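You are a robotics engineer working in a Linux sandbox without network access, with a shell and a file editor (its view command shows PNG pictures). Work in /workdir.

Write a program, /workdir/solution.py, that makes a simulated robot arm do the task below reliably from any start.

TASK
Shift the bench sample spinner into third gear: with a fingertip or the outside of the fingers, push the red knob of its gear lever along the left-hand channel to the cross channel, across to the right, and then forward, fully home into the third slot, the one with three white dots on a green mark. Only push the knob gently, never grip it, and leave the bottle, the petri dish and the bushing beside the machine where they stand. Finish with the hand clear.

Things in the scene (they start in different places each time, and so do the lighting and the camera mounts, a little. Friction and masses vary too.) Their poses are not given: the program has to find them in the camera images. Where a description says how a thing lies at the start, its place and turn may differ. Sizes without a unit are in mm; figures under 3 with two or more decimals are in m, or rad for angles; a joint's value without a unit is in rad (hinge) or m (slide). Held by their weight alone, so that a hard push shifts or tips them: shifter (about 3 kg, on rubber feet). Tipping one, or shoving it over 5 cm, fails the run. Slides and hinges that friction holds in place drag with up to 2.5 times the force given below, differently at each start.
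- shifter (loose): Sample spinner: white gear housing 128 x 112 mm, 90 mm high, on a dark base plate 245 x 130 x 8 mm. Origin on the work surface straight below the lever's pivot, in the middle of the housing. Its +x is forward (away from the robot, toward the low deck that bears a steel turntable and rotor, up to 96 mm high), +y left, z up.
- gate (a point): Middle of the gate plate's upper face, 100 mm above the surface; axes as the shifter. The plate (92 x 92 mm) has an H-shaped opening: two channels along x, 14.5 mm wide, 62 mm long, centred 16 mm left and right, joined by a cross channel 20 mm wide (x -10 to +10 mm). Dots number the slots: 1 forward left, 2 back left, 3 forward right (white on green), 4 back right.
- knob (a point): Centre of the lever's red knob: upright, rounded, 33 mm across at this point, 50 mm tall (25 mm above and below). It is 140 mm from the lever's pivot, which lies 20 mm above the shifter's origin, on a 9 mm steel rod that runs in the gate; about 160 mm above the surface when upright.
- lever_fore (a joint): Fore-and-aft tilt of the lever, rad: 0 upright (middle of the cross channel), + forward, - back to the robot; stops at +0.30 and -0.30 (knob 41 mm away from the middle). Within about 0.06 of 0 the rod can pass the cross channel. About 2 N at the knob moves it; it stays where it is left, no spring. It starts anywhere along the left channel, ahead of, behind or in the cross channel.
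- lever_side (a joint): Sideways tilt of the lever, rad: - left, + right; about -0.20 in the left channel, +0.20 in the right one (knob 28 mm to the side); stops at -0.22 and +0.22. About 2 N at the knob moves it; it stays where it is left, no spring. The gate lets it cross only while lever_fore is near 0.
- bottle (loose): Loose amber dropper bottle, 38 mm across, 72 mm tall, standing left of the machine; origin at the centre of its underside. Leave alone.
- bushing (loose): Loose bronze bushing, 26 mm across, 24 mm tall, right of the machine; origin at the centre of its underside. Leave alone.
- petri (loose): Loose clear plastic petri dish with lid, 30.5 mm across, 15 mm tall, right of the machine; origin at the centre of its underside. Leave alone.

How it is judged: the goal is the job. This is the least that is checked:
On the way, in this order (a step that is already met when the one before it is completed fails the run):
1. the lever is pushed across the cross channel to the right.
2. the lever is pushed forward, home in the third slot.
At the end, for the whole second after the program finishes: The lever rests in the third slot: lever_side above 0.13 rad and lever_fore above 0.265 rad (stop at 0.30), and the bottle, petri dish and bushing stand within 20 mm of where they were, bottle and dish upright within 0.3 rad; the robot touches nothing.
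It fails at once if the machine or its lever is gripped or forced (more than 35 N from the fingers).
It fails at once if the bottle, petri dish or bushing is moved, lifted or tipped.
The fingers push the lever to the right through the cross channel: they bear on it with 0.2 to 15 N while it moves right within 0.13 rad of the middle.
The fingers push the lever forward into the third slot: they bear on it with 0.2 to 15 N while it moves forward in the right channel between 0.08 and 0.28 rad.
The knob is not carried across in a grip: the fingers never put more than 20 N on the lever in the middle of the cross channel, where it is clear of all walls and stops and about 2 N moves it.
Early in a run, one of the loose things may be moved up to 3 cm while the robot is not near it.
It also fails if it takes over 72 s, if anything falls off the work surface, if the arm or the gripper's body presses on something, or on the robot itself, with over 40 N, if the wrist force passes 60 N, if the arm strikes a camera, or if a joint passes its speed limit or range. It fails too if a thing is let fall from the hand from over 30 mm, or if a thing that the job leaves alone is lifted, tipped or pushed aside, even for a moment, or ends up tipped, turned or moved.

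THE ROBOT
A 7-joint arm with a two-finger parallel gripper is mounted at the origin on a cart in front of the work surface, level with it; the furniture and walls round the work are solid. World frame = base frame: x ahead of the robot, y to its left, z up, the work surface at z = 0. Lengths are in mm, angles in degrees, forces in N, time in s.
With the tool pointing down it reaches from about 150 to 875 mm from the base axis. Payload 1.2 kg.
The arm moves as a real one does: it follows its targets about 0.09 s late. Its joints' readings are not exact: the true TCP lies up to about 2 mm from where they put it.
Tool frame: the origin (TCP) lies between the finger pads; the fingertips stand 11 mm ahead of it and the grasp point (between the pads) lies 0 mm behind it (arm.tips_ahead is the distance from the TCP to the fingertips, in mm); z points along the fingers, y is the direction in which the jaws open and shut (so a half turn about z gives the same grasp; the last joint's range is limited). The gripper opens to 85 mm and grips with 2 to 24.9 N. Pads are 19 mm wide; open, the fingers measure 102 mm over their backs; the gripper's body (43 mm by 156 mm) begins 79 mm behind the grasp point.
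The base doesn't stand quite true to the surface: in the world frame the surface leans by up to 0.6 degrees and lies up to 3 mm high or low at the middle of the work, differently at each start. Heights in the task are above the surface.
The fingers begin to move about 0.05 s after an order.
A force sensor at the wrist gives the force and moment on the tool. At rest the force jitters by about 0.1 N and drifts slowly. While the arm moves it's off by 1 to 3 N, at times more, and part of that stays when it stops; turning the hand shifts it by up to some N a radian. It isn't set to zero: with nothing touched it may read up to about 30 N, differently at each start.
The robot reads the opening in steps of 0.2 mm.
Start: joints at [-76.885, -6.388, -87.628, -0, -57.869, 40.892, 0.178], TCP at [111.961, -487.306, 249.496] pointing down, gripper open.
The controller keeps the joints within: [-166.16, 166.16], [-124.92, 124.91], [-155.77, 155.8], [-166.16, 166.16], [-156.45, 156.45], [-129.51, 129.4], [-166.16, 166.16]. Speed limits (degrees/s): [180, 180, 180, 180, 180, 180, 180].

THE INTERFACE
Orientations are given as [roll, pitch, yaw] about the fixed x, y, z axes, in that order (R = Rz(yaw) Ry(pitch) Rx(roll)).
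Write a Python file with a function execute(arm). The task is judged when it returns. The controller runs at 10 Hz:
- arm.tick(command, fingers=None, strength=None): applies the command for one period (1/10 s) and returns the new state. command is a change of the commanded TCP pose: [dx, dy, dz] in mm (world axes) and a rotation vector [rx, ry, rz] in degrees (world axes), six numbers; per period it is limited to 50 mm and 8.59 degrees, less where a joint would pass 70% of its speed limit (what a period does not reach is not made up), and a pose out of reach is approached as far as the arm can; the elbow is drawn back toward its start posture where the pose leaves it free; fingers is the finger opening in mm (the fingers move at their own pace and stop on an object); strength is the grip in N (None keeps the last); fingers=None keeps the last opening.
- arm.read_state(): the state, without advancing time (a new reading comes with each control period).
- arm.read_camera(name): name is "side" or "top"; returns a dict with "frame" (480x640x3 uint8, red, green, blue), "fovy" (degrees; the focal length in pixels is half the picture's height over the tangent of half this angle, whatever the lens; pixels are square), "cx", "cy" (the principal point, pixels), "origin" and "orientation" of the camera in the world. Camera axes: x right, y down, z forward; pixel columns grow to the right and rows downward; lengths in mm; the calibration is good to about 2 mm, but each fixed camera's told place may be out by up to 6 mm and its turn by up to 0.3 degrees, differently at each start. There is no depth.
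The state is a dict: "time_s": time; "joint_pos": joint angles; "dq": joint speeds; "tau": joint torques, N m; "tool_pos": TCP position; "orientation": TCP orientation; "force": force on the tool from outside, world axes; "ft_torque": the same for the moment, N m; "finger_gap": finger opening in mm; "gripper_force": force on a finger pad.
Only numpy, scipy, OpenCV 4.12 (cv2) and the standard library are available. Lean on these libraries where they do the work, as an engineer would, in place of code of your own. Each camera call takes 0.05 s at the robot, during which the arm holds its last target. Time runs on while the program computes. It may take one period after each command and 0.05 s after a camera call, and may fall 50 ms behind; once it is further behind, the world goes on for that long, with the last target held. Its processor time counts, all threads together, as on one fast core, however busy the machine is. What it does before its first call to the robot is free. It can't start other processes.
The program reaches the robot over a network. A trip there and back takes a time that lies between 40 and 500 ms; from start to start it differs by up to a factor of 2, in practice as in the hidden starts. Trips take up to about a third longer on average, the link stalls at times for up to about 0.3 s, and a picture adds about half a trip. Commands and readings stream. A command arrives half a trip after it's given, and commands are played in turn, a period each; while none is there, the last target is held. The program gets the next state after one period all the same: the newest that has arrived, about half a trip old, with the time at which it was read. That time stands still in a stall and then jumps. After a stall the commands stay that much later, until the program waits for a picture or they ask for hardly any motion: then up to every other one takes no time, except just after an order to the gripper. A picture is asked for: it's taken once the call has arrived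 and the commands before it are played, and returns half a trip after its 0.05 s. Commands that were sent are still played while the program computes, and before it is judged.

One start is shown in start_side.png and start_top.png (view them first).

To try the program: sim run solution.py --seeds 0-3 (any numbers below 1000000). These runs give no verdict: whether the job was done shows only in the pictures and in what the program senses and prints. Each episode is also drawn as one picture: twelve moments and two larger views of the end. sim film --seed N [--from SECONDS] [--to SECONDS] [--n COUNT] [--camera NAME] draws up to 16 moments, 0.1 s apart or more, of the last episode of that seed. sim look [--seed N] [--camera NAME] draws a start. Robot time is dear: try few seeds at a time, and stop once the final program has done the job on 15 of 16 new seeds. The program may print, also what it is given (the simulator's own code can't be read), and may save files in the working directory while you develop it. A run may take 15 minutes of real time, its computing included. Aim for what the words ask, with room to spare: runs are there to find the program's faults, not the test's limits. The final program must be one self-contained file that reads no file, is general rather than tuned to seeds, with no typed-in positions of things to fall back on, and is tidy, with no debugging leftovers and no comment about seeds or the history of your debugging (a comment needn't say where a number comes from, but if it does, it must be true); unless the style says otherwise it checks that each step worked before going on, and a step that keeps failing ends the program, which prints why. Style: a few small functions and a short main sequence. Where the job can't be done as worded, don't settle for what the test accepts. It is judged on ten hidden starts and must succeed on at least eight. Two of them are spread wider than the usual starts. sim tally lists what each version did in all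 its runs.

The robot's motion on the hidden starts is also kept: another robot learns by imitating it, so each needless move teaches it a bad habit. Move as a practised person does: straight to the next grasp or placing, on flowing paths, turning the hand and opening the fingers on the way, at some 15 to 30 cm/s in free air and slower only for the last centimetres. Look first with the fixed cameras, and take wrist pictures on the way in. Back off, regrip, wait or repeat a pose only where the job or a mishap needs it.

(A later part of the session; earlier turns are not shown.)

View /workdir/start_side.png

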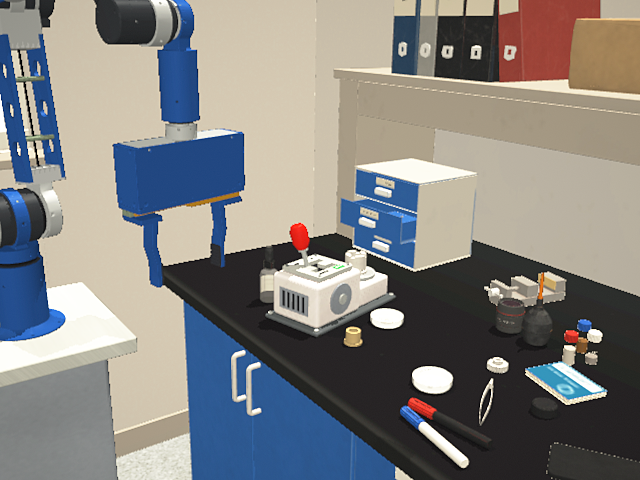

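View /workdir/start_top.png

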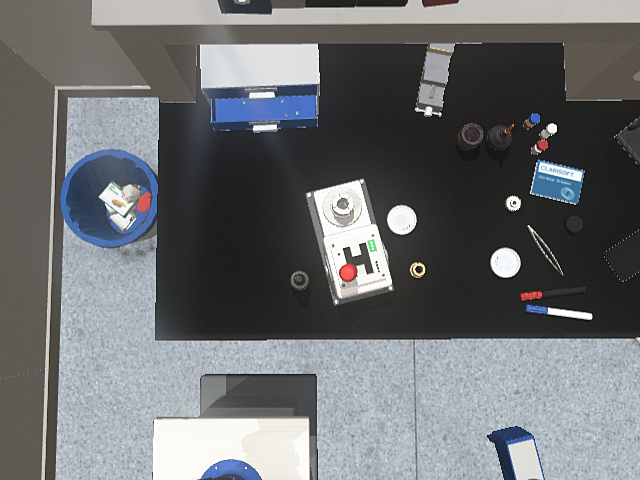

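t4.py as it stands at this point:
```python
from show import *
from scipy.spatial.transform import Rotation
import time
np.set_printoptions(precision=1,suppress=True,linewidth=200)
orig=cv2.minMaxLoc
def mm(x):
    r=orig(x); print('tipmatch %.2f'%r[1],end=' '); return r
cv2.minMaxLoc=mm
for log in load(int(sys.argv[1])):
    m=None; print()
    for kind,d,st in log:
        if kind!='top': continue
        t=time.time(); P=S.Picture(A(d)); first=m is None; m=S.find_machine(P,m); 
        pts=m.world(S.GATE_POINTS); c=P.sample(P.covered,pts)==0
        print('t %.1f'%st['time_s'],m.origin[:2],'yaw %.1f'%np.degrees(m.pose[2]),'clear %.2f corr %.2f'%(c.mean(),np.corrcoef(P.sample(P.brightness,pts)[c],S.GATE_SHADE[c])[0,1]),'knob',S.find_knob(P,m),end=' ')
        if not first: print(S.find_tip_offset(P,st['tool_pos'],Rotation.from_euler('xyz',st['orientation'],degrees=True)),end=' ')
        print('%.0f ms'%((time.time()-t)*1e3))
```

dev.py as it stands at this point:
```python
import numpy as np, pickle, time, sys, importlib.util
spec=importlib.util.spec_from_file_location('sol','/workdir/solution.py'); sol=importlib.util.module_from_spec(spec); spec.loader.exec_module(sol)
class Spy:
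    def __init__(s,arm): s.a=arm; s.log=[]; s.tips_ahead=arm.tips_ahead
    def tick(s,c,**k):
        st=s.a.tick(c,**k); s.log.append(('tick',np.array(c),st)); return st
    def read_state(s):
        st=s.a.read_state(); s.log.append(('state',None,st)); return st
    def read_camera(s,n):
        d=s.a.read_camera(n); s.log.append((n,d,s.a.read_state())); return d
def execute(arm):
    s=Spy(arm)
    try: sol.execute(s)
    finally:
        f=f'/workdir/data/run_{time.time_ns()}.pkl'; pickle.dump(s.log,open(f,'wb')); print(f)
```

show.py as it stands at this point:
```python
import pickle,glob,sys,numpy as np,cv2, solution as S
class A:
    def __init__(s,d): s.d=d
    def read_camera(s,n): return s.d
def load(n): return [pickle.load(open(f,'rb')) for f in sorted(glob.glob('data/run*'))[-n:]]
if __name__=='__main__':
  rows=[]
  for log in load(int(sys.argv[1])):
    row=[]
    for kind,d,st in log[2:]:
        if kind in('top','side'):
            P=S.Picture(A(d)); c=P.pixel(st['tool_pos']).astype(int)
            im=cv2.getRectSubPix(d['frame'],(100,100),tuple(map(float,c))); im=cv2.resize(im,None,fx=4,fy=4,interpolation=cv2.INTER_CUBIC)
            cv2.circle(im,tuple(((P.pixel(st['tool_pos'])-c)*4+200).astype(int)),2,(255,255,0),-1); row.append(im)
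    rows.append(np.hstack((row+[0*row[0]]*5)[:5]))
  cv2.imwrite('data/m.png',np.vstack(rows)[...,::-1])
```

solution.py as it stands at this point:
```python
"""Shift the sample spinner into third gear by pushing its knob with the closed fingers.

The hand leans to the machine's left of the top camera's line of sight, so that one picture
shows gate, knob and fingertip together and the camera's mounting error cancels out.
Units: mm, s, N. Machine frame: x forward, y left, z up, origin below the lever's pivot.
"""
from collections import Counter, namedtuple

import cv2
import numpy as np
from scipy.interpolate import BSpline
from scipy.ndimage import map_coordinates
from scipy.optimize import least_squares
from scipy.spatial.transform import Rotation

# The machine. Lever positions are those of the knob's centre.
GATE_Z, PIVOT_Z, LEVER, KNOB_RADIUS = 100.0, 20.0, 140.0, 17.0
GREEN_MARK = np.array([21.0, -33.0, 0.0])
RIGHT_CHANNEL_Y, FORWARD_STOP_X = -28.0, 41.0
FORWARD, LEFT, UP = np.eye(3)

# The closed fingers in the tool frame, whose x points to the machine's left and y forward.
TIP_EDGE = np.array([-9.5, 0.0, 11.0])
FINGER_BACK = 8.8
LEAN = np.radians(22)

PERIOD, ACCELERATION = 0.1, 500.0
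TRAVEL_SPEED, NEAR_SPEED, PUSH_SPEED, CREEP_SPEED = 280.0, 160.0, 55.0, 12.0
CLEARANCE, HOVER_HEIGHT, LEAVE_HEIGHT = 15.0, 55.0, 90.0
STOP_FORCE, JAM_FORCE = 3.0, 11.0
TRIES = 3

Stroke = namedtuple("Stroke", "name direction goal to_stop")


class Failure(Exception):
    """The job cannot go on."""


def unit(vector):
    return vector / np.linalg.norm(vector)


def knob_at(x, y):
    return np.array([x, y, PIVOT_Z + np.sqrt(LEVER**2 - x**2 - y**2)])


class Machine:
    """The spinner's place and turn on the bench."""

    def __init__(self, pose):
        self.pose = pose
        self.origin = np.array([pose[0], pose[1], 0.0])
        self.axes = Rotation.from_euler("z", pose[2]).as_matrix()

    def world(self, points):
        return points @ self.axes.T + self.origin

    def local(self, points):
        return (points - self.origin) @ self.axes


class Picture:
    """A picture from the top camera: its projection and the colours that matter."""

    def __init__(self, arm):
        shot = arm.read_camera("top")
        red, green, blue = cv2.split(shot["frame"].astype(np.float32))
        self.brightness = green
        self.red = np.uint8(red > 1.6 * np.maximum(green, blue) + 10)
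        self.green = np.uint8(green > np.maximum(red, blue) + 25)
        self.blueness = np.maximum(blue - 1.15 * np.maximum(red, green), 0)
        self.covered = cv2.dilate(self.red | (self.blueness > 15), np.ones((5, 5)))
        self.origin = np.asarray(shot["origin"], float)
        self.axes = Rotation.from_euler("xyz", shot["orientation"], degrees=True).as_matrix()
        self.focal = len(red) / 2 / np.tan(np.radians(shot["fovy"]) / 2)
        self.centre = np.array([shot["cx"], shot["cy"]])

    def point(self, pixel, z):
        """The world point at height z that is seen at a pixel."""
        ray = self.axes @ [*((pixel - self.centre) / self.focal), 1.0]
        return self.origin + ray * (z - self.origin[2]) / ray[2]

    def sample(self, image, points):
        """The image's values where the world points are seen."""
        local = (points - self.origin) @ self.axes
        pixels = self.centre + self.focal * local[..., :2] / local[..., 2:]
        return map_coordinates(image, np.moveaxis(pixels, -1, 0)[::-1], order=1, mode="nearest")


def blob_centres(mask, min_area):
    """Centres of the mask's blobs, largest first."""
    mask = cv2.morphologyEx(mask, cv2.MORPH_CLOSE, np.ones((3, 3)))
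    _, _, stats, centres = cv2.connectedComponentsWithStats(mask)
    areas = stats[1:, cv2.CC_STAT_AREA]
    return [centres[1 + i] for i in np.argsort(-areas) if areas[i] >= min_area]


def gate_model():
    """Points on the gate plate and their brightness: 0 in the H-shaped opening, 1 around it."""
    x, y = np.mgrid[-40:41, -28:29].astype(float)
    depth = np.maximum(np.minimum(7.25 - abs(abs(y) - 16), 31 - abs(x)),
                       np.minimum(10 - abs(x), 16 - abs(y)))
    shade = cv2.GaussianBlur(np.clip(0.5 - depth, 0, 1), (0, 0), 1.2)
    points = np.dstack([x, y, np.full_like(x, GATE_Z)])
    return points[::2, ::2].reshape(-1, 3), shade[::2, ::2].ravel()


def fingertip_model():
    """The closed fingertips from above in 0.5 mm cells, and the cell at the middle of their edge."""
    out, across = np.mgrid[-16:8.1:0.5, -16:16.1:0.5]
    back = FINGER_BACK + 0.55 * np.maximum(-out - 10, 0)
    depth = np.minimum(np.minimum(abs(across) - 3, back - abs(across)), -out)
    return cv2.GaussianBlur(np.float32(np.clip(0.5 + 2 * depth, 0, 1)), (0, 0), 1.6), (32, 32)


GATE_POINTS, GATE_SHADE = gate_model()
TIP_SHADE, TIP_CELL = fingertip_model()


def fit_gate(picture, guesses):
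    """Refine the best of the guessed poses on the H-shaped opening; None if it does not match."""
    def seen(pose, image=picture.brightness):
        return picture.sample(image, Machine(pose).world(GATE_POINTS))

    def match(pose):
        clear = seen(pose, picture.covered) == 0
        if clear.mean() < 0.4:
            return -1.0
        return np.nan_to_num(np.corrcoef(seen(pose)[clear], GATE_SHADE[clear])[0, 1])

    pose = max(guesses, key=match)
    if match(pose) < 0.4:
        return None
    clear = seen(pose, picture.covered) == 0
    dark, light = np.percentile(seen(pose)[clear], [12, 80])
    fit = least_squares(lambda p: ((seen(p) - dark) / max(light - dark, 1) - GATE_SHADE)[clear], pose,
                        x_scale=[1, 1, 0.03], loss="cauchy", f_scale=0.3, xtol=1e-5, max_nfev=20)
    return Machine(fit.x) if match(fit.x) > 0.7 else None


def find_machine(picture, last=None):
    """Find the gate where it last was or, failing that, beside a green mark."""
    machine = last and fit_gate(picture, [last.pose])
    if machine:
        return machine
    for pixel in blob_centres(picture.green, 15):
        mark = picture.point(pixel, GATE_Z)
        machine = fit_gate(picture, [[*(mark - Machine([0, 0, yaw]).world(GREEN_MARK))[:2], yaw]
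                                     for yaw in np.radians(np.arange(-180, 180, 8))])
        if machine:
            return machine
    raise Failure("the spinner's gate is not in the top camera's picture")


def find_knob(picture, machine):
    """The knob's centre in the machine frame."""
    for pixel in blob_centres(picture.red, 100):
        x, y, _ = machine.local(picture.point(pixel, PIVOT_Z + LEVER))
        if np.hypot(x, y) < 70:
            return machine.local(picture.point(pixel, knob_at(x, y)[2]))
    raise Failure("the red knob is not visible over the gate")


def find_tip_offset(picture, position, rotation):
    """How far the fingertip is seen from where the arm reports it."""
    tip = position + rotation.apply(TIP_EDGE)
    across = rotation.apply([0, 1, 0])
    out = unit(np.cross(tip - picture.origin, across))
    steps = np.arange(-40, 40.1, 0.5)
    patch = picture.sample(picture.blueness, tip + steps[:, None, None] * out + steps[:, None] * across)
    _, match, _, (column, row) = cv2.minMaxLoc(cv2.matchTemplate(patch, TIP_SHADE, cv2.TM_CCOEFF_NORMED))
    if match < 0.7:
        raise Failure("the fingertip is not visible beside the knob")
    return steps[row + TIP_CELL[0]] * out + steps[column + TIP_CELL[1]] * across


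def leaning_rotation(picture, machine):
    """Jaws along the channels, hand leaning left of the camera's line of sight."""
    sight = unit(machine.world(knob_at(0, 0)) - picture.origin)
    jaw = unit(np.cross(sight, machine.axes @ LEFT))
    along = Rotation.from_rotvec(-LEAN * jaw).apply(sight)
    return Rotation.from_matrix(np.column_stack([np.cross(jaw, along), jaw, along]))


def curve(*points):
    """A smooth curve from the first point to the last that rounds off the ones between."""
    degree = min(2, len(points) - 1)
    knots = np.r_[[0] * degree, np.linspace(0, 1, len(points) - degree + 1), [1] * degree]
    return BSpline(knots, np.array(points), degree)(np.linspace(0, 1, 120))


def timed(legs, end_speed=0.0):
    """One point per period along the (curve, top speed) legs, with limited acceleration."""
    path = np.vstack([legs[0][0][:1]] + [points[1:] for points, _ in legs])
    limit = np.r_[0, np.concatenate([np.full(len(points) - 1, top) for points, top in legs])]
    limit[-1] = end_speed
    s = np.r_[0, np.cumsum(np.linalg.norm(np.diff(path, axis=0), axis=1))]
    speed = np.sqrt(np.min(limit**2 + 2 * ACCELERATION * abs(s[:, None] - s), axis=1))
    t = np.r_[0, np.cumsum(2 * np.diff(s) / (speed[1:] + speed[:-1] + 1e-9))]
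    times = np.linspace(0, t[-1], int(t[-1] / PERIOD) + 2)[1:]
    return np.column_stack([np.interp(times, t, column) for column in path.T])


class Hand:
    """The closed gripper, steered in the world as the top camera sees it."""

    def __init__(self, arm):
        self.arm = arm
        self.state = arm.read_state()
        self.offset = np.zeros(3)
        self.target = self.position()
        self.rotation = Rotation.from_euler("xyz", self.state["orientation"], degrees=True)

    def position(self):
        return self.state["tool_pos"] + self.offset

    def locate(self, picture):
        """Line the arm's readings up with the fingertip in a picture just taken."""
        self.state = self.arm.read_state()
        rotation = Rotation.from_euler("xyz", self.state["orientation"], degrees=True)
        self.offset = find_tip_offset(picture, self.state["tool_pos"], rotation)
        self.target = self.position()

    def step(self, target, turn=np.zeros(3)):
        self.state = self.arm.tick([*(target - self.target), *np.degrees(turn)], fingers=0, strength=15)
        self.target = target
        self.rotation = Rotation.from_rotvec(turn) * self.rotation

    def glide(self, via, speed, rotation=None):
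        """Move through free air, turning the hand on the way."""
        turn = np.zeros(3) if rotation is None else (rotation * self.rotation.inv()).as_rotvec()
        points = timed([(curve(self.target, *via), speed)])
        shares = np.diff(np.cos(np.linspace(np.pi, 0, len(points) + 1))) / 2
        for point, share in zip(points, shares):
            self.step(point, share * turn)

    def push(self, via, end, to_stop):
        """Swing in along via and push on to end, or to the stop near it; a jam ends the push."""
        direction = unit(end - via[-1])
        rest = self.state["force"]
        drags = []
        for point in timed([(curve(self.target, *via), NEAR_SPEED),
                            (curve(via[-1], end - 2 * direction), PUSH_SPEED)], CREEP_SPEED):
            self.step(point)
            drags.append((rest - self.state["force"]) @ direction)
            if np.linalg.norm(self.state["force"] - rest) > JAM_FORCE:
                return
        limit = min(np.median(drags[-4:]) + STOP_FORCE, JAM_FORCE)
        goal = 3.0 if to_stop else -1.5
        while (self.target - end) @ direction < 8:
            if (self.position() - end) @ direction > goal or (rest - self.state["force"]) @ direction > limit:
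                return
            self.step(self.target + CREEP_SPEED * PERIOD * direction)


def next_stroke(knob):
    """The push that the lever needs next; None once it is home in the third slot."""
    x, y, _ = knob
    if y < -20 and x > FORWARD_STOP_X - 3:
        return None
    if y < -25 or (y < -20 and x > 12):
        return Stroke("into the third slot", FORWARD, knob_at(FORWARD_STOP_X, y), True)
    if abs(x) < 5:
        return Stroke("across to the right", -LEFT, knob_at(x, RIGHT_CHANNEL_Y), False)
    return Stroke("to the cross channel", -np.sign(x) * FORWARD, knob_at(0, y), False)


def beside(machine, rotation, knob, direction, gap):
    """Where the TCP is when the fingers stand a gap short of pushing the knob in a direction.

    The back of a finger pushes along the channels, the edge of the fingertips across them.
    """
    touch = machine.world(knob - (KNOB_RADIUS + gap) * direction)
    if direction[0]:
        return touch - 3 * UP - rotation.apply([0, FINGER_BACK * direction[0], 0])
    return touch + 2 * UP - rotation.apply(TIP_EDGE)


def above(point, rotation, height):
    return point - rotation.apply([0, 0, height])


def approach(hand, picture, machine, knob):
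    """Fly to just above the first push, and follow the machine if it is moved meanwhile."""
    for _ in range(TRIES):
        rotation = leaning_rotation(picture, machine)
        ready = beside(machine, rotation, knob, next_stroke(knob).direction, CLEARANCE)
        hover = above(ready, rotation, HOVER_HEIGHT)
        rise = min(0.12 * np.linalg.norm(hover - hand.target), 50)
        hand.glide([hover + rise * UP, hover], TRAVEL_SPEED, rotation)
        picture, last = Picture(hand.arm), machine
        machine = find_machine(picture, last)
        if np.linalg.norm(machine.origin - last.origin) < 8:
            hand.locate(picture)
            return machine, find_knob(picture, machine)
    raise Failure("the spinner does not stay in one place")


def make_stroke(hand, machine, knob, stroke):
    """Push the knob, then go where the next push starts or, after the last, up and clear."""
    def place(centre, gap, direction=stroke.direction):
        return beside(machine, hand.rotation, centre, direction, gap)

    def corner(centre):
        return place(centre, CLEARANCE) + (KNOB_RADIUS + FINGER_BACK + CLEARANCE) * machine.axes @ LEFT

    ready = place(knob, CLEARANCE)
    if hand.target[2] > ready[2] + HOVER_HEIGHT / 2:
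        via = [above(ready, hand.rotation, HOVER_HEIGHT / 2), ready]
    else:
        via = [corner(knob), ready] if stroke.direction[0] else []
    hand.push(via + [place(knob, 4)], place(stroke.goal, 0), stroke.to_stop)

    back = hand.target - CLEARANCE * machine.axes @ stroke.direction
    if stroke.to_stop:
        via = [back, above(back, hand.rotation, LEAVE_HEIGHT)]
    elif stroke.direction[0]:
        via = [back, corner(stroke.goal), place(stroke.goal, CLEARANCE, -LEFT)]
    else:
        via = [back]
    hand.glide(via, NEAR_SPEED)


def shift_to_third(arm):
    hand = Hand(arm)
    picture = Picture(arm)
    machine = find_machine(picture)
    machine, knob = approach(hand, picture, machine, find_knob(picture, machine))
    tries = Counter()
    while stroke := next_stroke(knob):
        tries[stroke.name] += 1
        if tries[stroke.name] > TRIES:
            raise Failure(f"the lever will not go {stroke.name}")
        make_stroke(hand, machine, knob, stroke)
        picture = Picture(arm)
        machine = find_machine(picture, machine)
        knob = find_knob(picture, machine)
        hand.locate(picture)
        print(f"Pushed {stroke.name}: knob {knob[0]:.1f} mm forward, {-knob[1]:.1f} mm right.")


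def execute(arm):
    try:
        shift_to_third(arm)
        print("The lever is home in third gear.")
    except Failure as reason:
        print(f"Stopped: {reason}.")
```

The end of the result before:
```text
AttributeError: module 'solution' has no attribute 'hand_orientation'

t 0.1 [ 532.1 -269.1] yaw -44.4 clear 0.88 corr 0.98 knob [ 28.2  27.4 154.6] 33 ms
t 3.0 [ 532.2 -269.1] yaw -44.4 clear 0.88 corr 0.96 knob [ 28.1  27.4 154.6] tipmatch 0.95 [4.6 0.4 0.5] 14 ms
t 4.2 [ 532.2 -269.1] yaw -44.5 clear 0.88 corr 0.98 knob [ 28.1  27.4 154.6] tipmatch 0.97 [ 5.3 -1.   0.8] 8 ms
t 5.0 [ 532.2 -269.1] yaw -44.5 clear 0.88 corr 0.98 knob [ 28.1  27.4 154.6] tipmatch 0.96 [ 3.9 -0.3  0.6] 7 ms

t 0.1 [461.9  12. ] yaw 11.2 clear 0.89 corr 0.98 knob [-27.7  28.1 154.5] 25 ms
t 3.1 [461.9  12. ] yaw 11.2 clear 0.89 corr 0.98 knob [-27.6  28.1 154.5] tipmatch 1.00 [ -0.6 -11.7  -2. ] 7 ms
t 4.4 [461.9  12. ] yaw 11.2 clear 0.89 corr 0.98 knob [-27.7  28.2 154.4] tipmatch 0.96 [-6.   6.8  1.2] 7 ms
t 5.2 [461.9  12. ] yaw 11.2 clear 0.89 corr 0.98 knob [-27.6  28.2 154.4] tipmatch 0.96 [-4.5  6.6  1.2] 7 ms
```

```bash
cd /workdir; python3 - <<'E'
s=open('solution.py').read()
s=s.replace("""    _, match, _, (column, row) = cv2.minMaxLoc(cv2.matchTemplate(patch, TIP_SHADE, cv2.TM_CCOEFF_NORMED))
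""","""    blue = cv2.matchTemplate(patch, TIP_SHADE, cv2.TM_CCORR) > 8 * TIP_SHADE.sum()
    _, match, _, (column, row) = cv2.minMaxLoc(blue * cv2.matchTemplate(patch, TIP_SHADE, cv2.TM_CCOEFF_NORMED))
""")
s=s.replace('''"""Move through free air, turning the hand on the way."""''','''"""Move through free air, turning the hand on the way, and come to rest."""''')
s=s.replace("""            self.step(point, share * turn)
""","""            self.step(point, share * turn)
        self.step(self.target)
""")
open('solution.py','w').write(s)
E
python3 t4.py 2; sim run dev.py --seeds 0-1; python3 t4.py 2; cat > t5.py <<'E'
from show import *
np.set_printoptions(precision=1,suppress=True,linewidth=200)
for log in load(int(sys.argv[1]))[:int(sys.argv[2])]:
    c=np.array([111.961, -487.306, 249.496]); m=S.find_machine(S.Picture(A(log[1][1]))); n=0
    for k,d,st in log:
        if k=='tick': c=c+d[:3]
        if k=='top': n+=1; f0=st['force']
        if n>1 and k!='state': print(k,'%.2f'%st['time_s'],'cmd',m.local(c),'meas',m.local(st['tool_pos']),'F',(st['force']-f0)@m.axes)
    print()
E
python3 t5.py 2 2
```

```text

t 0.1 [ 532.1 -269.1] yaw -44.4 clear 0.88 corr 0.98 knob [ 28.2  27.4 154.6] 24 ms
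t 3.0 [ 532.2 -269.1] yaw -44.4 clear 0.88 corr 0.96 knob [ 28.1  27.4 154.6] tipmatch 0.95 [4.6 0.4 0.5] 14 ms
t 4.2 [ 532.2 -269.1] yaw -44.5 clear 0.88 corr 0.98 knob [ 28.1  27.4 154.6] tipmatch 0.97 [ 5.3 -1.   0.8] 8 ms
t 5.0 [ 532.2 -269.1] yaw -44.5 clear 0.88 corr 0.98 knob [ 28.1  27.4 154.6] tipmatch 0.96 [ 3.9 -0.3  0.6] 7 ms

t 0.1 [461.9  12. ] yaw 11.2 clear 0.89 corr 0.98 knob [-27.7  28.1 154.5] 22 ms
t 3.1 [461.9  12. ] yaw 11.2 clear 0.89 corr 0.98 knob [-27.6  28.1 154.5] tipmatch 0.95 [-4.2  7.7  1.2] 8 ms
t 4.4 [461.9  12. ] yaw 11.2 clear 0.89 corr 0.98 knob [-27.7  28.2 154.4] tipmatch 0.96 [-6.   6.8  1.2] 9 ms
t 5.2 [461.9  12. ] yaw 11.2 clear 0.89 corr 0.98 knob [-27.6  28.2 154.4] tipmatch 0.96 [-4.5  6.6  1.2] 7 ms
seed 0: ran (13.0 s)
  peaks (forces smoothed over 0.04 s; joint_speed as a share of its limit): {'wrist_N': 9.7, 'joint_speed': 0.41}
  printed:
    Pushed to the cross channel: knob -1.5 mm forward, -30.6 mm right.
    Pushed across to the right: knob -1.5 mm forward, 27.2 mm right.
    Pushed into the third slot: knob 42.0 mm forward, 29.4 mm right.
    The lever is home in third gear.
    /workdir/data/run_1799214969593746451.pkl
seed 1: ran (12.58 s)
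  peaks (forces smoothed over 0.04 s; joint_speed as a share of its limit): {'wrist_N': 7.45, 'joint_speed': 0.38}
  printed:
    Pushed to the cross channel: knob -0.9 mm forward, -28.1 mm right.
    Pushed across to the right: knob -0.5 mm forward, 26.5 mm right.
    Pushed into the third slot: knob 41.3 mm forward, 26.5 mm right.
    The lever is home in third gear.
    /workdir/data/run_1799214968965644619.pkl
seed 0 drawn, picture: /workdir/pics/film_8_0.png
seed 1 drawn, picture: /workdir/pics/film_8_1.png
2 run

t 0.1 [461.9  12. ] yaw 11.2 clear 0.89 corr 0.98 knob [-27.7  28.1 154.5] 27 ms
t 3.0 [461.9  12. ] yaw 11.2 clear 0.89 corr 0.98 knob [-27.7  28.1 154.5] tipmatch 0.95 [-3.5  6.9  1.1] 13 ms
t 5.7 [461.9  12. ] yaw 11.3 clear 0.89 corr 0.98 knob [ -0.9  28.1 157.2] tipmatch 0.96 [-4.   6.7  1.1] 11 ms
t 7.9 [461.8  12.2] yaw 11.3 clear 0.60 corr 0.96 knob [ -0.5 -26.5 157.4] tipmatch 0.97 [-4.2  5.2  0.6] 12 ms
t 11.3 [462.   12.2] yaw 11.6 clear 0.67 corr 0.97 knob [ 41.3 -26.5 151.2] tipmatch 0.96 [-3.5  6.9  0.8] 8 ms

t 0.1 [ 532.1 -269.1] yaw -44.4 clear 0.88 corr 0.98 knob [ 28.2  27.4 154.6] 18 ms
t 3.0 [ 532.2 -269.1] yaw -44.4 clear 0.88 corr 0.97 knob [ 28.1  27.3 154.6] tipmatch 0.95 [ 3.9 -0.3  0.5] 7 ms
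t 6.0 [ 532.2 -269.1] yaw -44.3 clear 0.85 corr 0.98 knob [ -1.5  30.6 156.6] tipmatch 0.98 [3.9 0.4 0.5] 7 ms
t 8.2 [ 531.3 -269.9] yaw -44.3 clear 0.54 corr 0.90 knob [ -1.5 -27.2 157.3] tipmatch 0.98 [2.5 0.4 0.2] 10 ms
t 11.7 [ 532.9 -268.6] yaw -44.2 clear 0.57 corr 0.88 knob [ 42.  -29.4 150.8] tipmatch 0.98 [3.9 0.4 0.3] 11 ms
top 3.04 cmd [-73.2  39.  208.7] meas [-74.1  40.1 210.1] F [0. 0. 0.]
tick 3.14 cmd [-72.8  38.2 206.6] meas [-73.5  39.8 209.8] F [0.3 0.3 0.4]
tick 3.23 cmd [-71.7  35.9 200.2] meas [-73.   39.  208.3] F [0.8 0.4 0.1]
tick 3.34 cmd [-70.   32.1 189.6] meas [-72.   36.8 203.1] F [-0.   0.6  0.2]
tick 3.44 cmd [-67.9  27.3 175.6] meas [-70.4  33.2 194. ] F [0.6 0.1 1.4]
tick 3.54 cmd [-66.3  22.9 161. ] meas [-68.5  28.7 181.2] F [-0.5  0.3 -0.4]
tick 3.64 cmd [-61.6  20.2 150.4] meas [-67.1  24.3 166.6] F [ 1.1 -0.  -1. ]
tick 3.74 cmd [-54.4  19.6 148.4] meas [-63.9  20.5 154.4] F [ 1.2  0.2 -0.2]
tick 3.84 cmd [-49.1  19.6 148.8] meas [-58.4  17.4 147.5] F [ 0.6  0.7 -0.3]
tick 3.94 cmd [-43.9  19.6 149.2] meas [-54.2  18.  145.3] F [-0.6  0.2 -1.1]
tick 4.04 cmd [-38.6  19.6 149.7] meas [-50.4  18.5 146.1] F [-2.6  0.6  0.2]
tick 4.14 cmd [-33.4  19.6 150.1] meas [-42.9  18.5 148. ] F [-1.1  0.7  1.4]
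tick 4.24 cmd [-28.2  19.6 150.6] meas [-36.9  18.8 149.3] F [-1.9 -0.2  1.3]
tick 4.34 cmd [-24.8  19.6 150.9] meas [-30.7  19.  150.4] F [-1.5 -0.7  1.8]
tick 4.44 cmd [-23.6  19.6 151. ] meas [-26.3  19.2 151. ] F [-1.7 -1.   2.2]
tick 4.54 cmd [-22.4  19.6 151.1] meas [-24.   19.3 151.3] F [-1.5 -0.9  2. ]
tick 4.64 cmd [-24.5  19.8 151.1] meas [-22.7  19.3 151.4] F [-1.2 -1.2  2.2]
tick 4.74 cmd [-30.6  21.8 151.1] meas [-22.6  19.5 151.4] F [-0.3 -1.  -0.3]
tick 4.84 cmd [-36.4  30.5 151.1] meas [-23.9  21.4 152.8] F [ 1.1 -0.1  0.4]
tick 4.94 cmd [-37.   44.7 151.3] meas [-30.8  27.7 152.7] F [ 1.  -0.2  0.4]
tick 5.04 cmd [-28.3  55.8 154.3] meas [-34.6  39.8 152.2] F [-0.2  0.6  0.6]
tick 5.14 cmd [-15.6  60.8 158.7] meas [-33.   54.4 151.8] F [-0.5  1.3  0.2]
tick 5.24 cmd [ -5.6  62.7 162.1] meas [-21.6  60.9 155.8] F [ 0.6  0.9 -0.4]
tick 5.34 cmd [  0.4  63.4 164.2] meas [ -8.9  64.3 159.9] F [ 0.4 -0.1  0.3]
tick 5.44 cmd [  2.4  63.6 164.9] meas [ -2.   65.2 162.8] F [0.8 0.1 0.3]
tick 5.54 cmd [  2.4  63.6 164.9] meas [  1.6  65.  164.2] F [1.  0.3 0.6]
top 5.67 cmd [  2.4  63.6 164.9] meas [  2.1  64.2 164.7] F [0. 0. 0.]
tick 5.77 cmd [  2.2  61.4 165.3] meas [  1.   63.6 164.8] F [-0.7  0.   0.1]
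tick 5.87 cmd [  1.6  55.2 166.3] meas [  1.6  62.2 164.8] F [ 0.2 -0.1  0.2]
tick 5.97 cmd [  1.4  49.6 166.6] meas [  2.   57.6 165.3] F [-0.8 -0.  -0.1]
tick 6.08 cmd [  1.4  44.5 166.6] meas [  2.2  51.8 166.7] F [-0.1 -0.6  0.6]
tick 6.17 cmd [  1.4  39.4 166.6] meas [  2.7  47.5 167.8] F [-0.6  1.7  0.4]
tick 6.28 cmd [  1.4  34.2 166.6] meas [  3.1  43.9 168.7] F [-1.4  4.8  3.5]
tick 6.38 cmd [  1.4  29.1 166.6] meas [  3.1  38.9 169. ] F [-1.6  5.1  3.1]
tick 6.47 cmd [  1.4  23.9 166.6] meas [  3.1  33.6 169.2] F [-0.7  4.4  3.2]
tick 6.58 cmd [  1.4  18.8 166.6] meas [  3.   28.2 169.1] F [-1.4  4.8  3.9]
tick 6.67 cmd [  1.4  13.6 166.6] meas [  2.7  22.5 168.3] F [-1.   3.9  3.5]
tick 6.78 cmd [  1.4   8.5 166.6] meas [  2.5  16.7 167.8] F [-0.7  4.3  3.8]
tick 6.88 cmd [  1.4   3.4 166.6] meas [  2.4  10.9 167.4] F [-0.1  3.9  4.1]
tick 6.97 cmd [  1.4  -1.8 166.6] meas [  2.3   5.3 167.1] F [-0.8  4.   4.2]
tick 7.08 cmd [  1.4  -5.1 166.6] meas [  2.2  -0.2 167. ] F [-0.3  3.5  4.6]
tick 7.17 cmd [  1.4  -6.3 166.6] meas [  2.2  -4.5 166.8] F [-0.4  3.5  3.5]
tick 7.28 cmd [  1.4  -7.5 166.6] meas [  2.1  -6.6 166.7] F [0.1 2.8 3.1]
tick 7.38 cmd [  1.4  -5.6 166.6] meas [  2.   -7.5 166.7] F [0.  3.2 3.2]
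tick 7.47 cmd [  1.4   0.  166.6] meas [  2.   -7.3 166.7] F [0.2 2.2 3.4]
tick 7.58 cmd [  1.4   5.7 166.6] meas [ -0.3  -4.5 165.8] F [-0.1 -0.2 -0.2]
tick 7.67 cmd [  1.4   7.5 166.6] meas [ -1.   -0.7 165.5] F [ 0.2 -0.8  0.2]
tick 7.78 cmd [  1.4   7.5 166.6] meas [ -1.    3.5 165.4] F [-0.5 -0.6  0.5]
top 7.92 cmd [  1.4   7.5 166.6] meas [  0.1   7.6 165.4] F [0. 0. 0.]
tick 8.02 cmd [ -0.8   7.6 165.9] meas [ -0.2   7.1 165.4] F [-0.1  0.6  0.5]
tick 8.12 cmd [ -7.3   7.4 163.8] meas [ -0.1   7.  165.7] F [-0.   0.2  0.4]
tick 8.22 cmd [-18.1   6.2 160.4] meas [ -2.7   7.2 165. ] F [ 0.7  0.8 -0.5]
tick 8.32 cmd [-31.3   0.6 156.2] meas [-13.6   6.8 162. ] F [-0.4  0.3  0. ]
tick 8.42 cmd [-36.9 -12.9 154.4] meas [-26.3   4.  158.1] F [0.2 0.6 0.8]
tick 8.52 cmd [-34.6 -26.4 154.4] meas [-34.4  -6.3 155.5] F [-0.7  0.7 -0.1]
tick 8.62 cmd [-27.9 -32.2 154.4] meas [-36.  -19.8 154.9] F [ 0.1  1.  -0.5]
tick 8.72 cmd [-22.3 -32.3 153.9] meas [-34.3 -32.1 152.9] F [-1.1 -2.4 -0.3]
tick 8.82 cmd [-17.1 -32.3 153.2] meas [-26.9 -33.6 152.6] F [-0.2 -0.6  0.1]
tick 8.92 cmd [-11.9 -32.3 152.5] meas [-22.3 -33.6 152.4] F [-3.   0.6  1.9]
tick 9.02 cmd [ -6.7 -32.3 151.8] meas [-16.4 -33.6 152.2] F [-2.3 -0.3  1.2]
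tick 9.12 cmd [ -1.5 -32.3 151.1] meas [-10.2 -33.4 151.8] F [-2.4 -0.1  1.8]
tick 9.22 cmd [  3.8 -32.3 150.4] meas [ -4.3 -33.1 151.1] F [-1.8 -0.2  1.8]
tick 9.32 cmd [  9.  -32.3 149.6] meas [  1.2 -32.8 150.4] F [-1.9 -0.2  1. ]
tick 9.42 cmd [ 14.2 -32.3 148.9] meas [  6.7 -32.6 149.8] F [-2.  -0.3  1. ]
tick 9.51 cmd [ 17.6 -32.3 148.5] meas [ 11.6 -32.5 149.2] F [-2.  -0.7  0.9]
tick 9.62 cmd [ 18.8 -32.3 148.3] meas [ 16.1 -32.5 148.5] F [-1.8 -0.6  1.1]
tick 9.72 cmd [ 20.  -32.3 148.2] meas [ 17.7 -32.5 148.1] F [-2.  -0.9  1.4]
tick 9.82 cmd [ 21.1 -32.3 148. ] meas [ 18.3 -32.5 148. ] F [-2.8 -0.7  1.9]
tick 9.92 cmd [ 22.3 -32.3 147.8] meas [ 19.  -32.6 147.9] F [-4.  -0.8  2.1]
tick 10.02 cmd [ 23.5 -32.3 147.7] meas [ 19.6 -32.6 147.7] F [-5.1 -0.3  3. ]
tick 10.12 cmd [ 21.5 -32.2 148.1] meas [ 19.9 -32.7 147.7] F [-6.2 -0.4  4.3]
tick 10.22 cmd [ 17.1 -31.1 152.3] meas [ 19.9 -32.7 147.7] F [-5.6 -0.8  2.7]
tick 10.32 cmd [ 13.  -28.7 161.6] meas [ 18.8 -31.7 149.5] F [-2.4 -1.8 -3.5]
tick 10.42 cmd [  9.6 -25.3 174.8] meas [ 17.2 -29.3 156.6] F [-0.6 -0.1 -1.4]
tick 10.52 cmd [  7.2 -21.8 188.8] meas [ 13.7 -25.8 168.6] F [ 0.  -0.8 -0.5]
tick 10.62 cmd [  5.4 -18.1 202.9] meas [ 10.2 -22.3 183.1] F [ 0.7  0.1 -0.6]
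tick 10.72 cmd [  4.  -14.6 216.5] meas [  7.6 -18.7 197.6] F [-0.6  0.   0.2]
tick 10.81 cmd [  3.2 -12.1 226.5] meas [  5.8 -15.3 210.3] F [-0.7  1.  -0.3]
tick 10.92 cmd [  2.7 -10.5 232.6] meas [  4.6 -11.6 223. ] F [0.2 0.5 0.5]
tick 11.02 cmd [  2.6 -10.  234.6] meas [  4.1  -8.1 230.5] F [-0.3  1.3  0.3]
tick 11.11 cmd [  2.6 -10.  234.6] meas [  3.3  -8.7 233.8] F [-0.2  0.3  0.3]
top 11.26 cmd [  2.6 -10.  234.6] meas [  2.7  -8.9 234.5] F [0. 0. 0.]

top 2.98 cmd [ 62.7  44.8 206. ] meas [ 61.7  46.4 206.1] F [0. 0. 0.]
tick 3.08 cmd [ 62.7  44.  204. ] meas [ 62.1  45.9 206.5] F [-0.   0.  -0.1]
tick 3.18 cmd [ 63.   41.6 198. ] meas [ 62.7  45.3 206.3] F [-0.1 -0.3 -0.4]
tick 3.28 cmd [ 63.4  37.5 188. ] meas [ 64.8  44.5 204.4] F [0.4 0.  0.4]
tick 3.38 cmd [ 64.2  32.1 174.6] meas [ 64.7  40.7 195.6] F [-0.  -0.2 -0.4]
tick 3.48 cmd [ 65.4  26.9 161.2] meas [ 64.9  35.6 183.1] F [-0.3  0.4 -0.3]
tick 3.58 cmd [ 60.8  23.7 153. ] meas [ 65.3  29.8 169.6] F [ 0.2 -0.3 -0.1]
tick 3.68 cmd [ 54.5  23.3 152.2] meas [ 63.9  23.5 156.3] F [ 0.5 -0.  -0.4]
tick 3.78 cmd [ 49.4  23.3 152.6] meas [ 58.9  17.9 149.3] F [ 0.3 -1.  -0.5]
tick 3.88 cmd [ 44.3  23.3 153.1] meas [ 54.9  20.1 150.4] F [ 2.4 -0.5 -1.1]
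tick 3.98 cmd [ 39.2  23.3 153.5] meas [ 50.9  20.8 152.4] F [ 3.5 -1.4 -0.8]
tick 4.08 cmd [ 34.1  23.3 153.9] meas [ 44.9  21.1 153.8] F [ 4.3 -2.1 -0.5]
tick 4.18 cmd [ 29.   23.3 154.3] meas [ 39.3  21.5 154.9] F [ 4.6 -2.6  0.1]
tick 4.28 cmd [ 25.8  23.3 154.6] meas [ 34.   21.8 155.8] F [ 4.2 -2.   0.5]
tick 4.38 cmd [ 24.6  23.3 154.7] meas [ 29.7  21.9 156.5] F [ 3.7 -2.3  1.4]
tick 4.48 cmd [ 23.4  23.3 154.8] meas [ 26.9  22.9 156.6] F [ 3.8 -1.8  1.9]
tick 4.58 cmd [ 22.2  23.3 154.9] meas [ 26.5  24.3 156.3] F [ 4.2 -1.7  2. ]
tick 4.68 cmd [ 21.   23.3 155. ] meas [ 24.9  24.3 156.4] F [ 4.2 -2.1  3.6]
tick 4.78 cmd [ 19.8  23.3 155.1] meas [ 23.3  24.3 156.5] F [ 4.2 -1.6  3.8]
tick 4.88 cmd [ 21.9  23.4 155.1] meas [ 21.8  24.2 156.6] F [ 4.4 -1.3  4.8]
tick 4.98 cmd [ 28.1  25.4 155.1] meas [ 21.4  24.2 156.6] F [ 4.2 -0.9  5. ]
tick 5.08 cmd [ 34.6  33.8 155. ] meas [ 22.1  24.4 156.1] F [ 3.1 -1.1  3.9]
tick 5.18 cmd [ 36.7  47.9 155. ] meas [ 23.7  29.2 153. ] F [ 0.3 -0.1 -1. ]
tick 5.28 cmd [ 28.6  59.6 157.3] meas [ 28.6  39.8 150.7] F [ 0.8 -0.7 -0.6]
tick 5.38 cmd [ 15.7  65.  160.7] meas [ 28.2  52.9 152.3] F [-0.4 -0.2 -0.2]
tick 5.48 cmd [  5.5  67.1 163.3] meas [ 20.6  63.6 155.5] F [ 0.5 -1.1 -0.3]
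tick 5.58 cmd [ -0.7  67.9 164.9] meas [  9.4  71.9 160.9] F [-1.2  1.4  0.2]
tick 5.68 cmd [ -2.9  68.1 165.4] meas [  1.8  71.3 164.2] F [-0.1  0.3  0.4]
tick 5.78 cmd [ -2.9  68.1 165.4] meas [ -2.   70.5 165.5] F [ 0.3 -0.4  0.1]
top 5.95 cmd [ -2.9  68.1 165.4] meas [ -3.3  69.4 165.5] F [0. 0. 0.]
tick 6.05 cmd [ -3.3  66.  165.3] meas [ -3.2  68.9 165.3] F [-0.2 -0.3  0.1]
tick 6.15 cmd [ -4.6  60.1 164.9] meas [ -3.3  67.6 165.2] F [-0.2 -0.1  0.1]
tick 6.25 cmd [ -4.6  54.8 164.9] meas [ -4.2  63.7 164.8] F [-0.5 -0.4  0.1]
tick 6.35 cmd [ -4.5  49.6 165. ] meas [ -4.7  57.8 164.9] F [-0.3 -0.3  0.4]
tick 6.44 cmd [ -4.5  44.5 165. ] meas [ -4.   54.9 165.2] F [-1.2  3.   0.3]
tick 6.55 cmd [ -4.5  39.3 165.1] meas [ -4.1  50.7 166.1] F [-1.2  2.9  2.1]
tick 6.65 cmd [ -4.5  34.1 165.1] meas [ -4.1  45.  166.3] F [-0.5  3.5  2.1]
tick 6.75 cmd [ -4.5  28.9 165.1] meas [ -4.1  38.8 166. ] F [-0.5  3.3  2.7]
tick 6.85 cmd [ -4.5  23.7 165.2] meas [ -4.2  32.7 165.8] F [-0.   3.4  3. ]
tick 6.95 cmd [ -4.5  18.5 165.2] meas [ -4.2  26.8 165.6] F [-0.7  2.8  2.9]
tick 7.05 cmd [ -4.5  13.3 165.3] meas [ -4.2  21.2 165.5] F [-0.1  2.6  3. ]
tick 7.15 cmd [ -4.5   8.1 165.3] meas [ -4.3  15.8 165.5] F [-0.5  2.9  3.2]
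tick 7.25 cmd [ -4.5   2.9 165.4] meas [ -4.3  10.5 165.5] F [-0.6  2.4  2.3]
tick 7.35 cmd [ -4.5  -0.4 165.4] meas [ -4.3   5.3 165.5] F [-0.   2.8  3. ]
tick 7.45 cmd [ -4.5  -1.6 165.4] meas [ -4.3   0.9 165.3] F [-0.2  2.3  2.2]
tick 7.55 cmd [ -4.5  -2.8 165.4] meas [ -4.4  -1.5 165.1] F [0.1 2.3 2. ]
tick 7.65 cmd [ -4.5  -1.  165.4] meas [ -4.4  -2.5 165.1] F [0.2 2.1 1.6]
tick 7.75 cmd [ -4.5   4.7 165.4] meas [ -4.4  -2.6 165.1] F [0.1 2.  1.2]
tick 7.85 cmd [ -4.5  10.3 165.4] meas [ -5.9  -1.6 164.8] F [0.3 0.2 0.4]
tick 7.95 cmd [ -4.5  12.2 165.4] meas [ -6.8   2.  163.9] F [-0.4 -0.3  0. ]
tick 8.05 cmd [ -4.5  12.2 165.4] meas [ -6.2   7.6 164.3] F [-0.6  0.  -0.4]
top 8.20 cmd [ -4.5  12.2 165.4] meas [ -5.4  10.6 165. ] F [0. 0. 0.]
tick 8.31 cmd [ -6.8  12.1 164.7] meas [ -5.   11.3 165.2] F [ 0.  -0.2  0.2]
tick 8.41 cmd [-13.4  11.8 162.6] meas [ -5.2  11.9 165.1] F [-0.  -0.4  0.1]
tick 8.51 cmd [-24.5  10.1 159.1] meas [ -7.7  12.  164.2] F [-0.4  0.5  0.1]
tick 8.61 cmd [-37.7   3.8 155. ] meas [-16.3   9.4 161.2] F [ 0.7 -0.5 -0.5]
tick 8.71 cmd [-42.8 -10.1 153.4] meas [-28.6   5.3 157.4] F [ 0.9 -0.5  0.7]
tick 8.81 cmd [-40.2 -23.5 153.4] meas [-39.8   1.3 154.3] F [-0.9  2.9 -0.9]
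tick 8.91 cmd [-33.3 -28.8 153.4] meas [-42.1 -13.  153.7] F [-0.3 -0.6  0.2]
tick 9.01 cmd [-27.8 -28.8 152.9] meas [-37.2 -24.4 153.8] F [0.4 0.1 0.2]
tick 9.10 cmd [-22.5 -28.8 152.2] meas [-32.2 -32.7 153.1] F [ 0.4 -2.3  0.2]
tick 9.21 cmd [-17.2 -28.8 151.4] meas [-28.2 -32.  152.1] F [-2.2 -0.6  0.8]
tick 9.31 cmd [-11.9 -28.8 150.7] meas [-26.6 -31.2 151.6] F [-5.  -2.1  3.4]
tick 9.41 cmd [ -6.6 -28.8 150. ] meas [-20.2 -30.3 150.8] F [-4.6 -1.6  3.7]
tick 9.45 cmd [ -1.4 -28.8 149.3] meas [-17.5 -30.3 150.6] F [-4.8 -1.   3.5]
tick 9.61 cmd [  3.9 -28.8 148.6] meas [ -6.4 -29.4 149.6] F [-3.4 -1.   3.4]
tick 9.71 cmd [  9.2 -28.8 147.9] meas [  0.1 -29.4 149.1] F [-4.1 -1.3  2.6]
tick 9.81 cmd [ 12.7 -28.8 147.4] meas [  6.1 -29.4 148.4] F [-3.8 -1.3  2.8]
tick 9.91 cmd [ 13.8 -28.8 147.3] meas [ 10.9 -29.5 147.7] F [-3.9 -0.9  2.4]
tick 10.01 cmd [ 15.  -28.8 147.1] meas [ 13.3 -29.5 147.2] F [-3.7 -0.8  2.3]
tick 10.11 cmd [ 16.2 -28.8 146.9] meas [ 13.8 -29.2 147.2] F [-4.4 -1.3  3.1]
tick 10.21 cmd [ 17.4 -28.8 146.8] meas [ 14.3 -29.2 147.1] F [-5.3 -1.4  3.4]
tick 10.31 cmd [ 18.6 -28.8 146.6] meas [ 14.6 -29.2 147. ] F [-5.8 -1.7  4.1]
tick 10.41 cmd [ 19.8 -28.8 146.5] meas [ 14.8 -29.2 147. ] F [-7. -2.  5.]
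tick 10.51 cmd [ 17.7 -28.6 146.9] meas [ 15.  -29.1 147. ] F [-7.6 -2.   5.8]
tick 10.61 cmd [ 13.2 -27.1 150.8] meas [ 15.  -29.1 146.9] F [-7.7 -2.1  5.5]
tick 10.71 cmd [  8.5 -23.7 159.6] meas [ 14.5 -28.8 147.4] F [-5.4 -1.7 -1.8]
tick 10.81 cmd [  4.4 -18.8 172.3] meas [ 12.9 -27.8 150.7] F [-2.  -2.2 -3. ]
tick 10.91 cmd [  1.2 -13.6 185.6] meas [ 11.  -21.8 161.4] F [ 0.8 -0.1 -0.4]
tick 11.01 cmd [ -1.4  -8.4 199.1] meas [  6.7 -15.9 176.9] F [ 0.  -0.4  0.1]
tick 11.11 cmd [ -3.6  -3.3 212.2] meas [  2.4  -9.2 191.6] F [ 0.6 -0.5 -0.4]
tick 11.20 cmd [ -5.    0.5 221.9] meas [ -1.3  -2.5 204.1] F [-1.2  1.  -0.6]
tick 11.31 cmd [ -5.8   2.8 227.7] meas [ -3.7   1.1 217. ] F [ 0.3 -0.4  0.3]
tick 11.41 cmd [ -6.1   3.5 229.8] meas [ -5.    3.4 224.9] F [ 0.8 -0.2 -0.4]
tick 11.51 cmd [ -6.1   3.5 229.8] meas [ -5.7   4.2 228.8] F [ 0.2  0.2 -0.3]
top 11.66 cmd [ -6.1   3.5 229.8] meas [ -6.2   4.  229.7] F [0. 0. 0.]
```

View /workdir/pics/film_8_0.png

```bash
cd /workdir; python3 show.py 2
```

View /workdir/data/m.png

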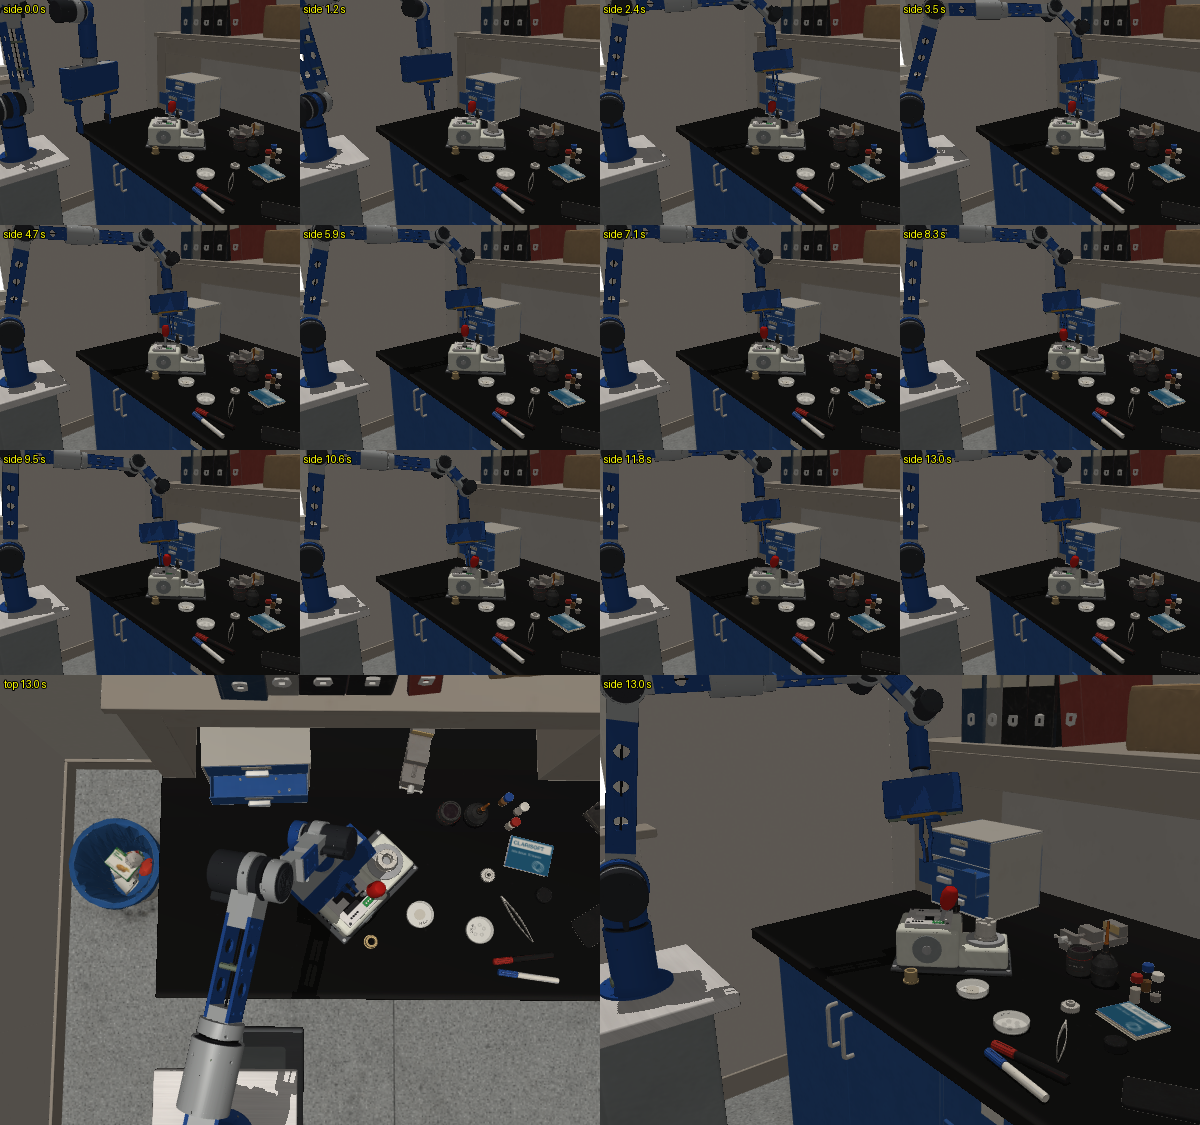

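```text
Traceback (most recent call last):
  File "/workdir/show.py", line 12, in <module>
    P=S.Picture(A(d)); c=P.pixel(st['tool_pos']).astype(int)
                         ^^^^^^^
AttributeError: 'Picture' object has no attribute 'pixel'
```

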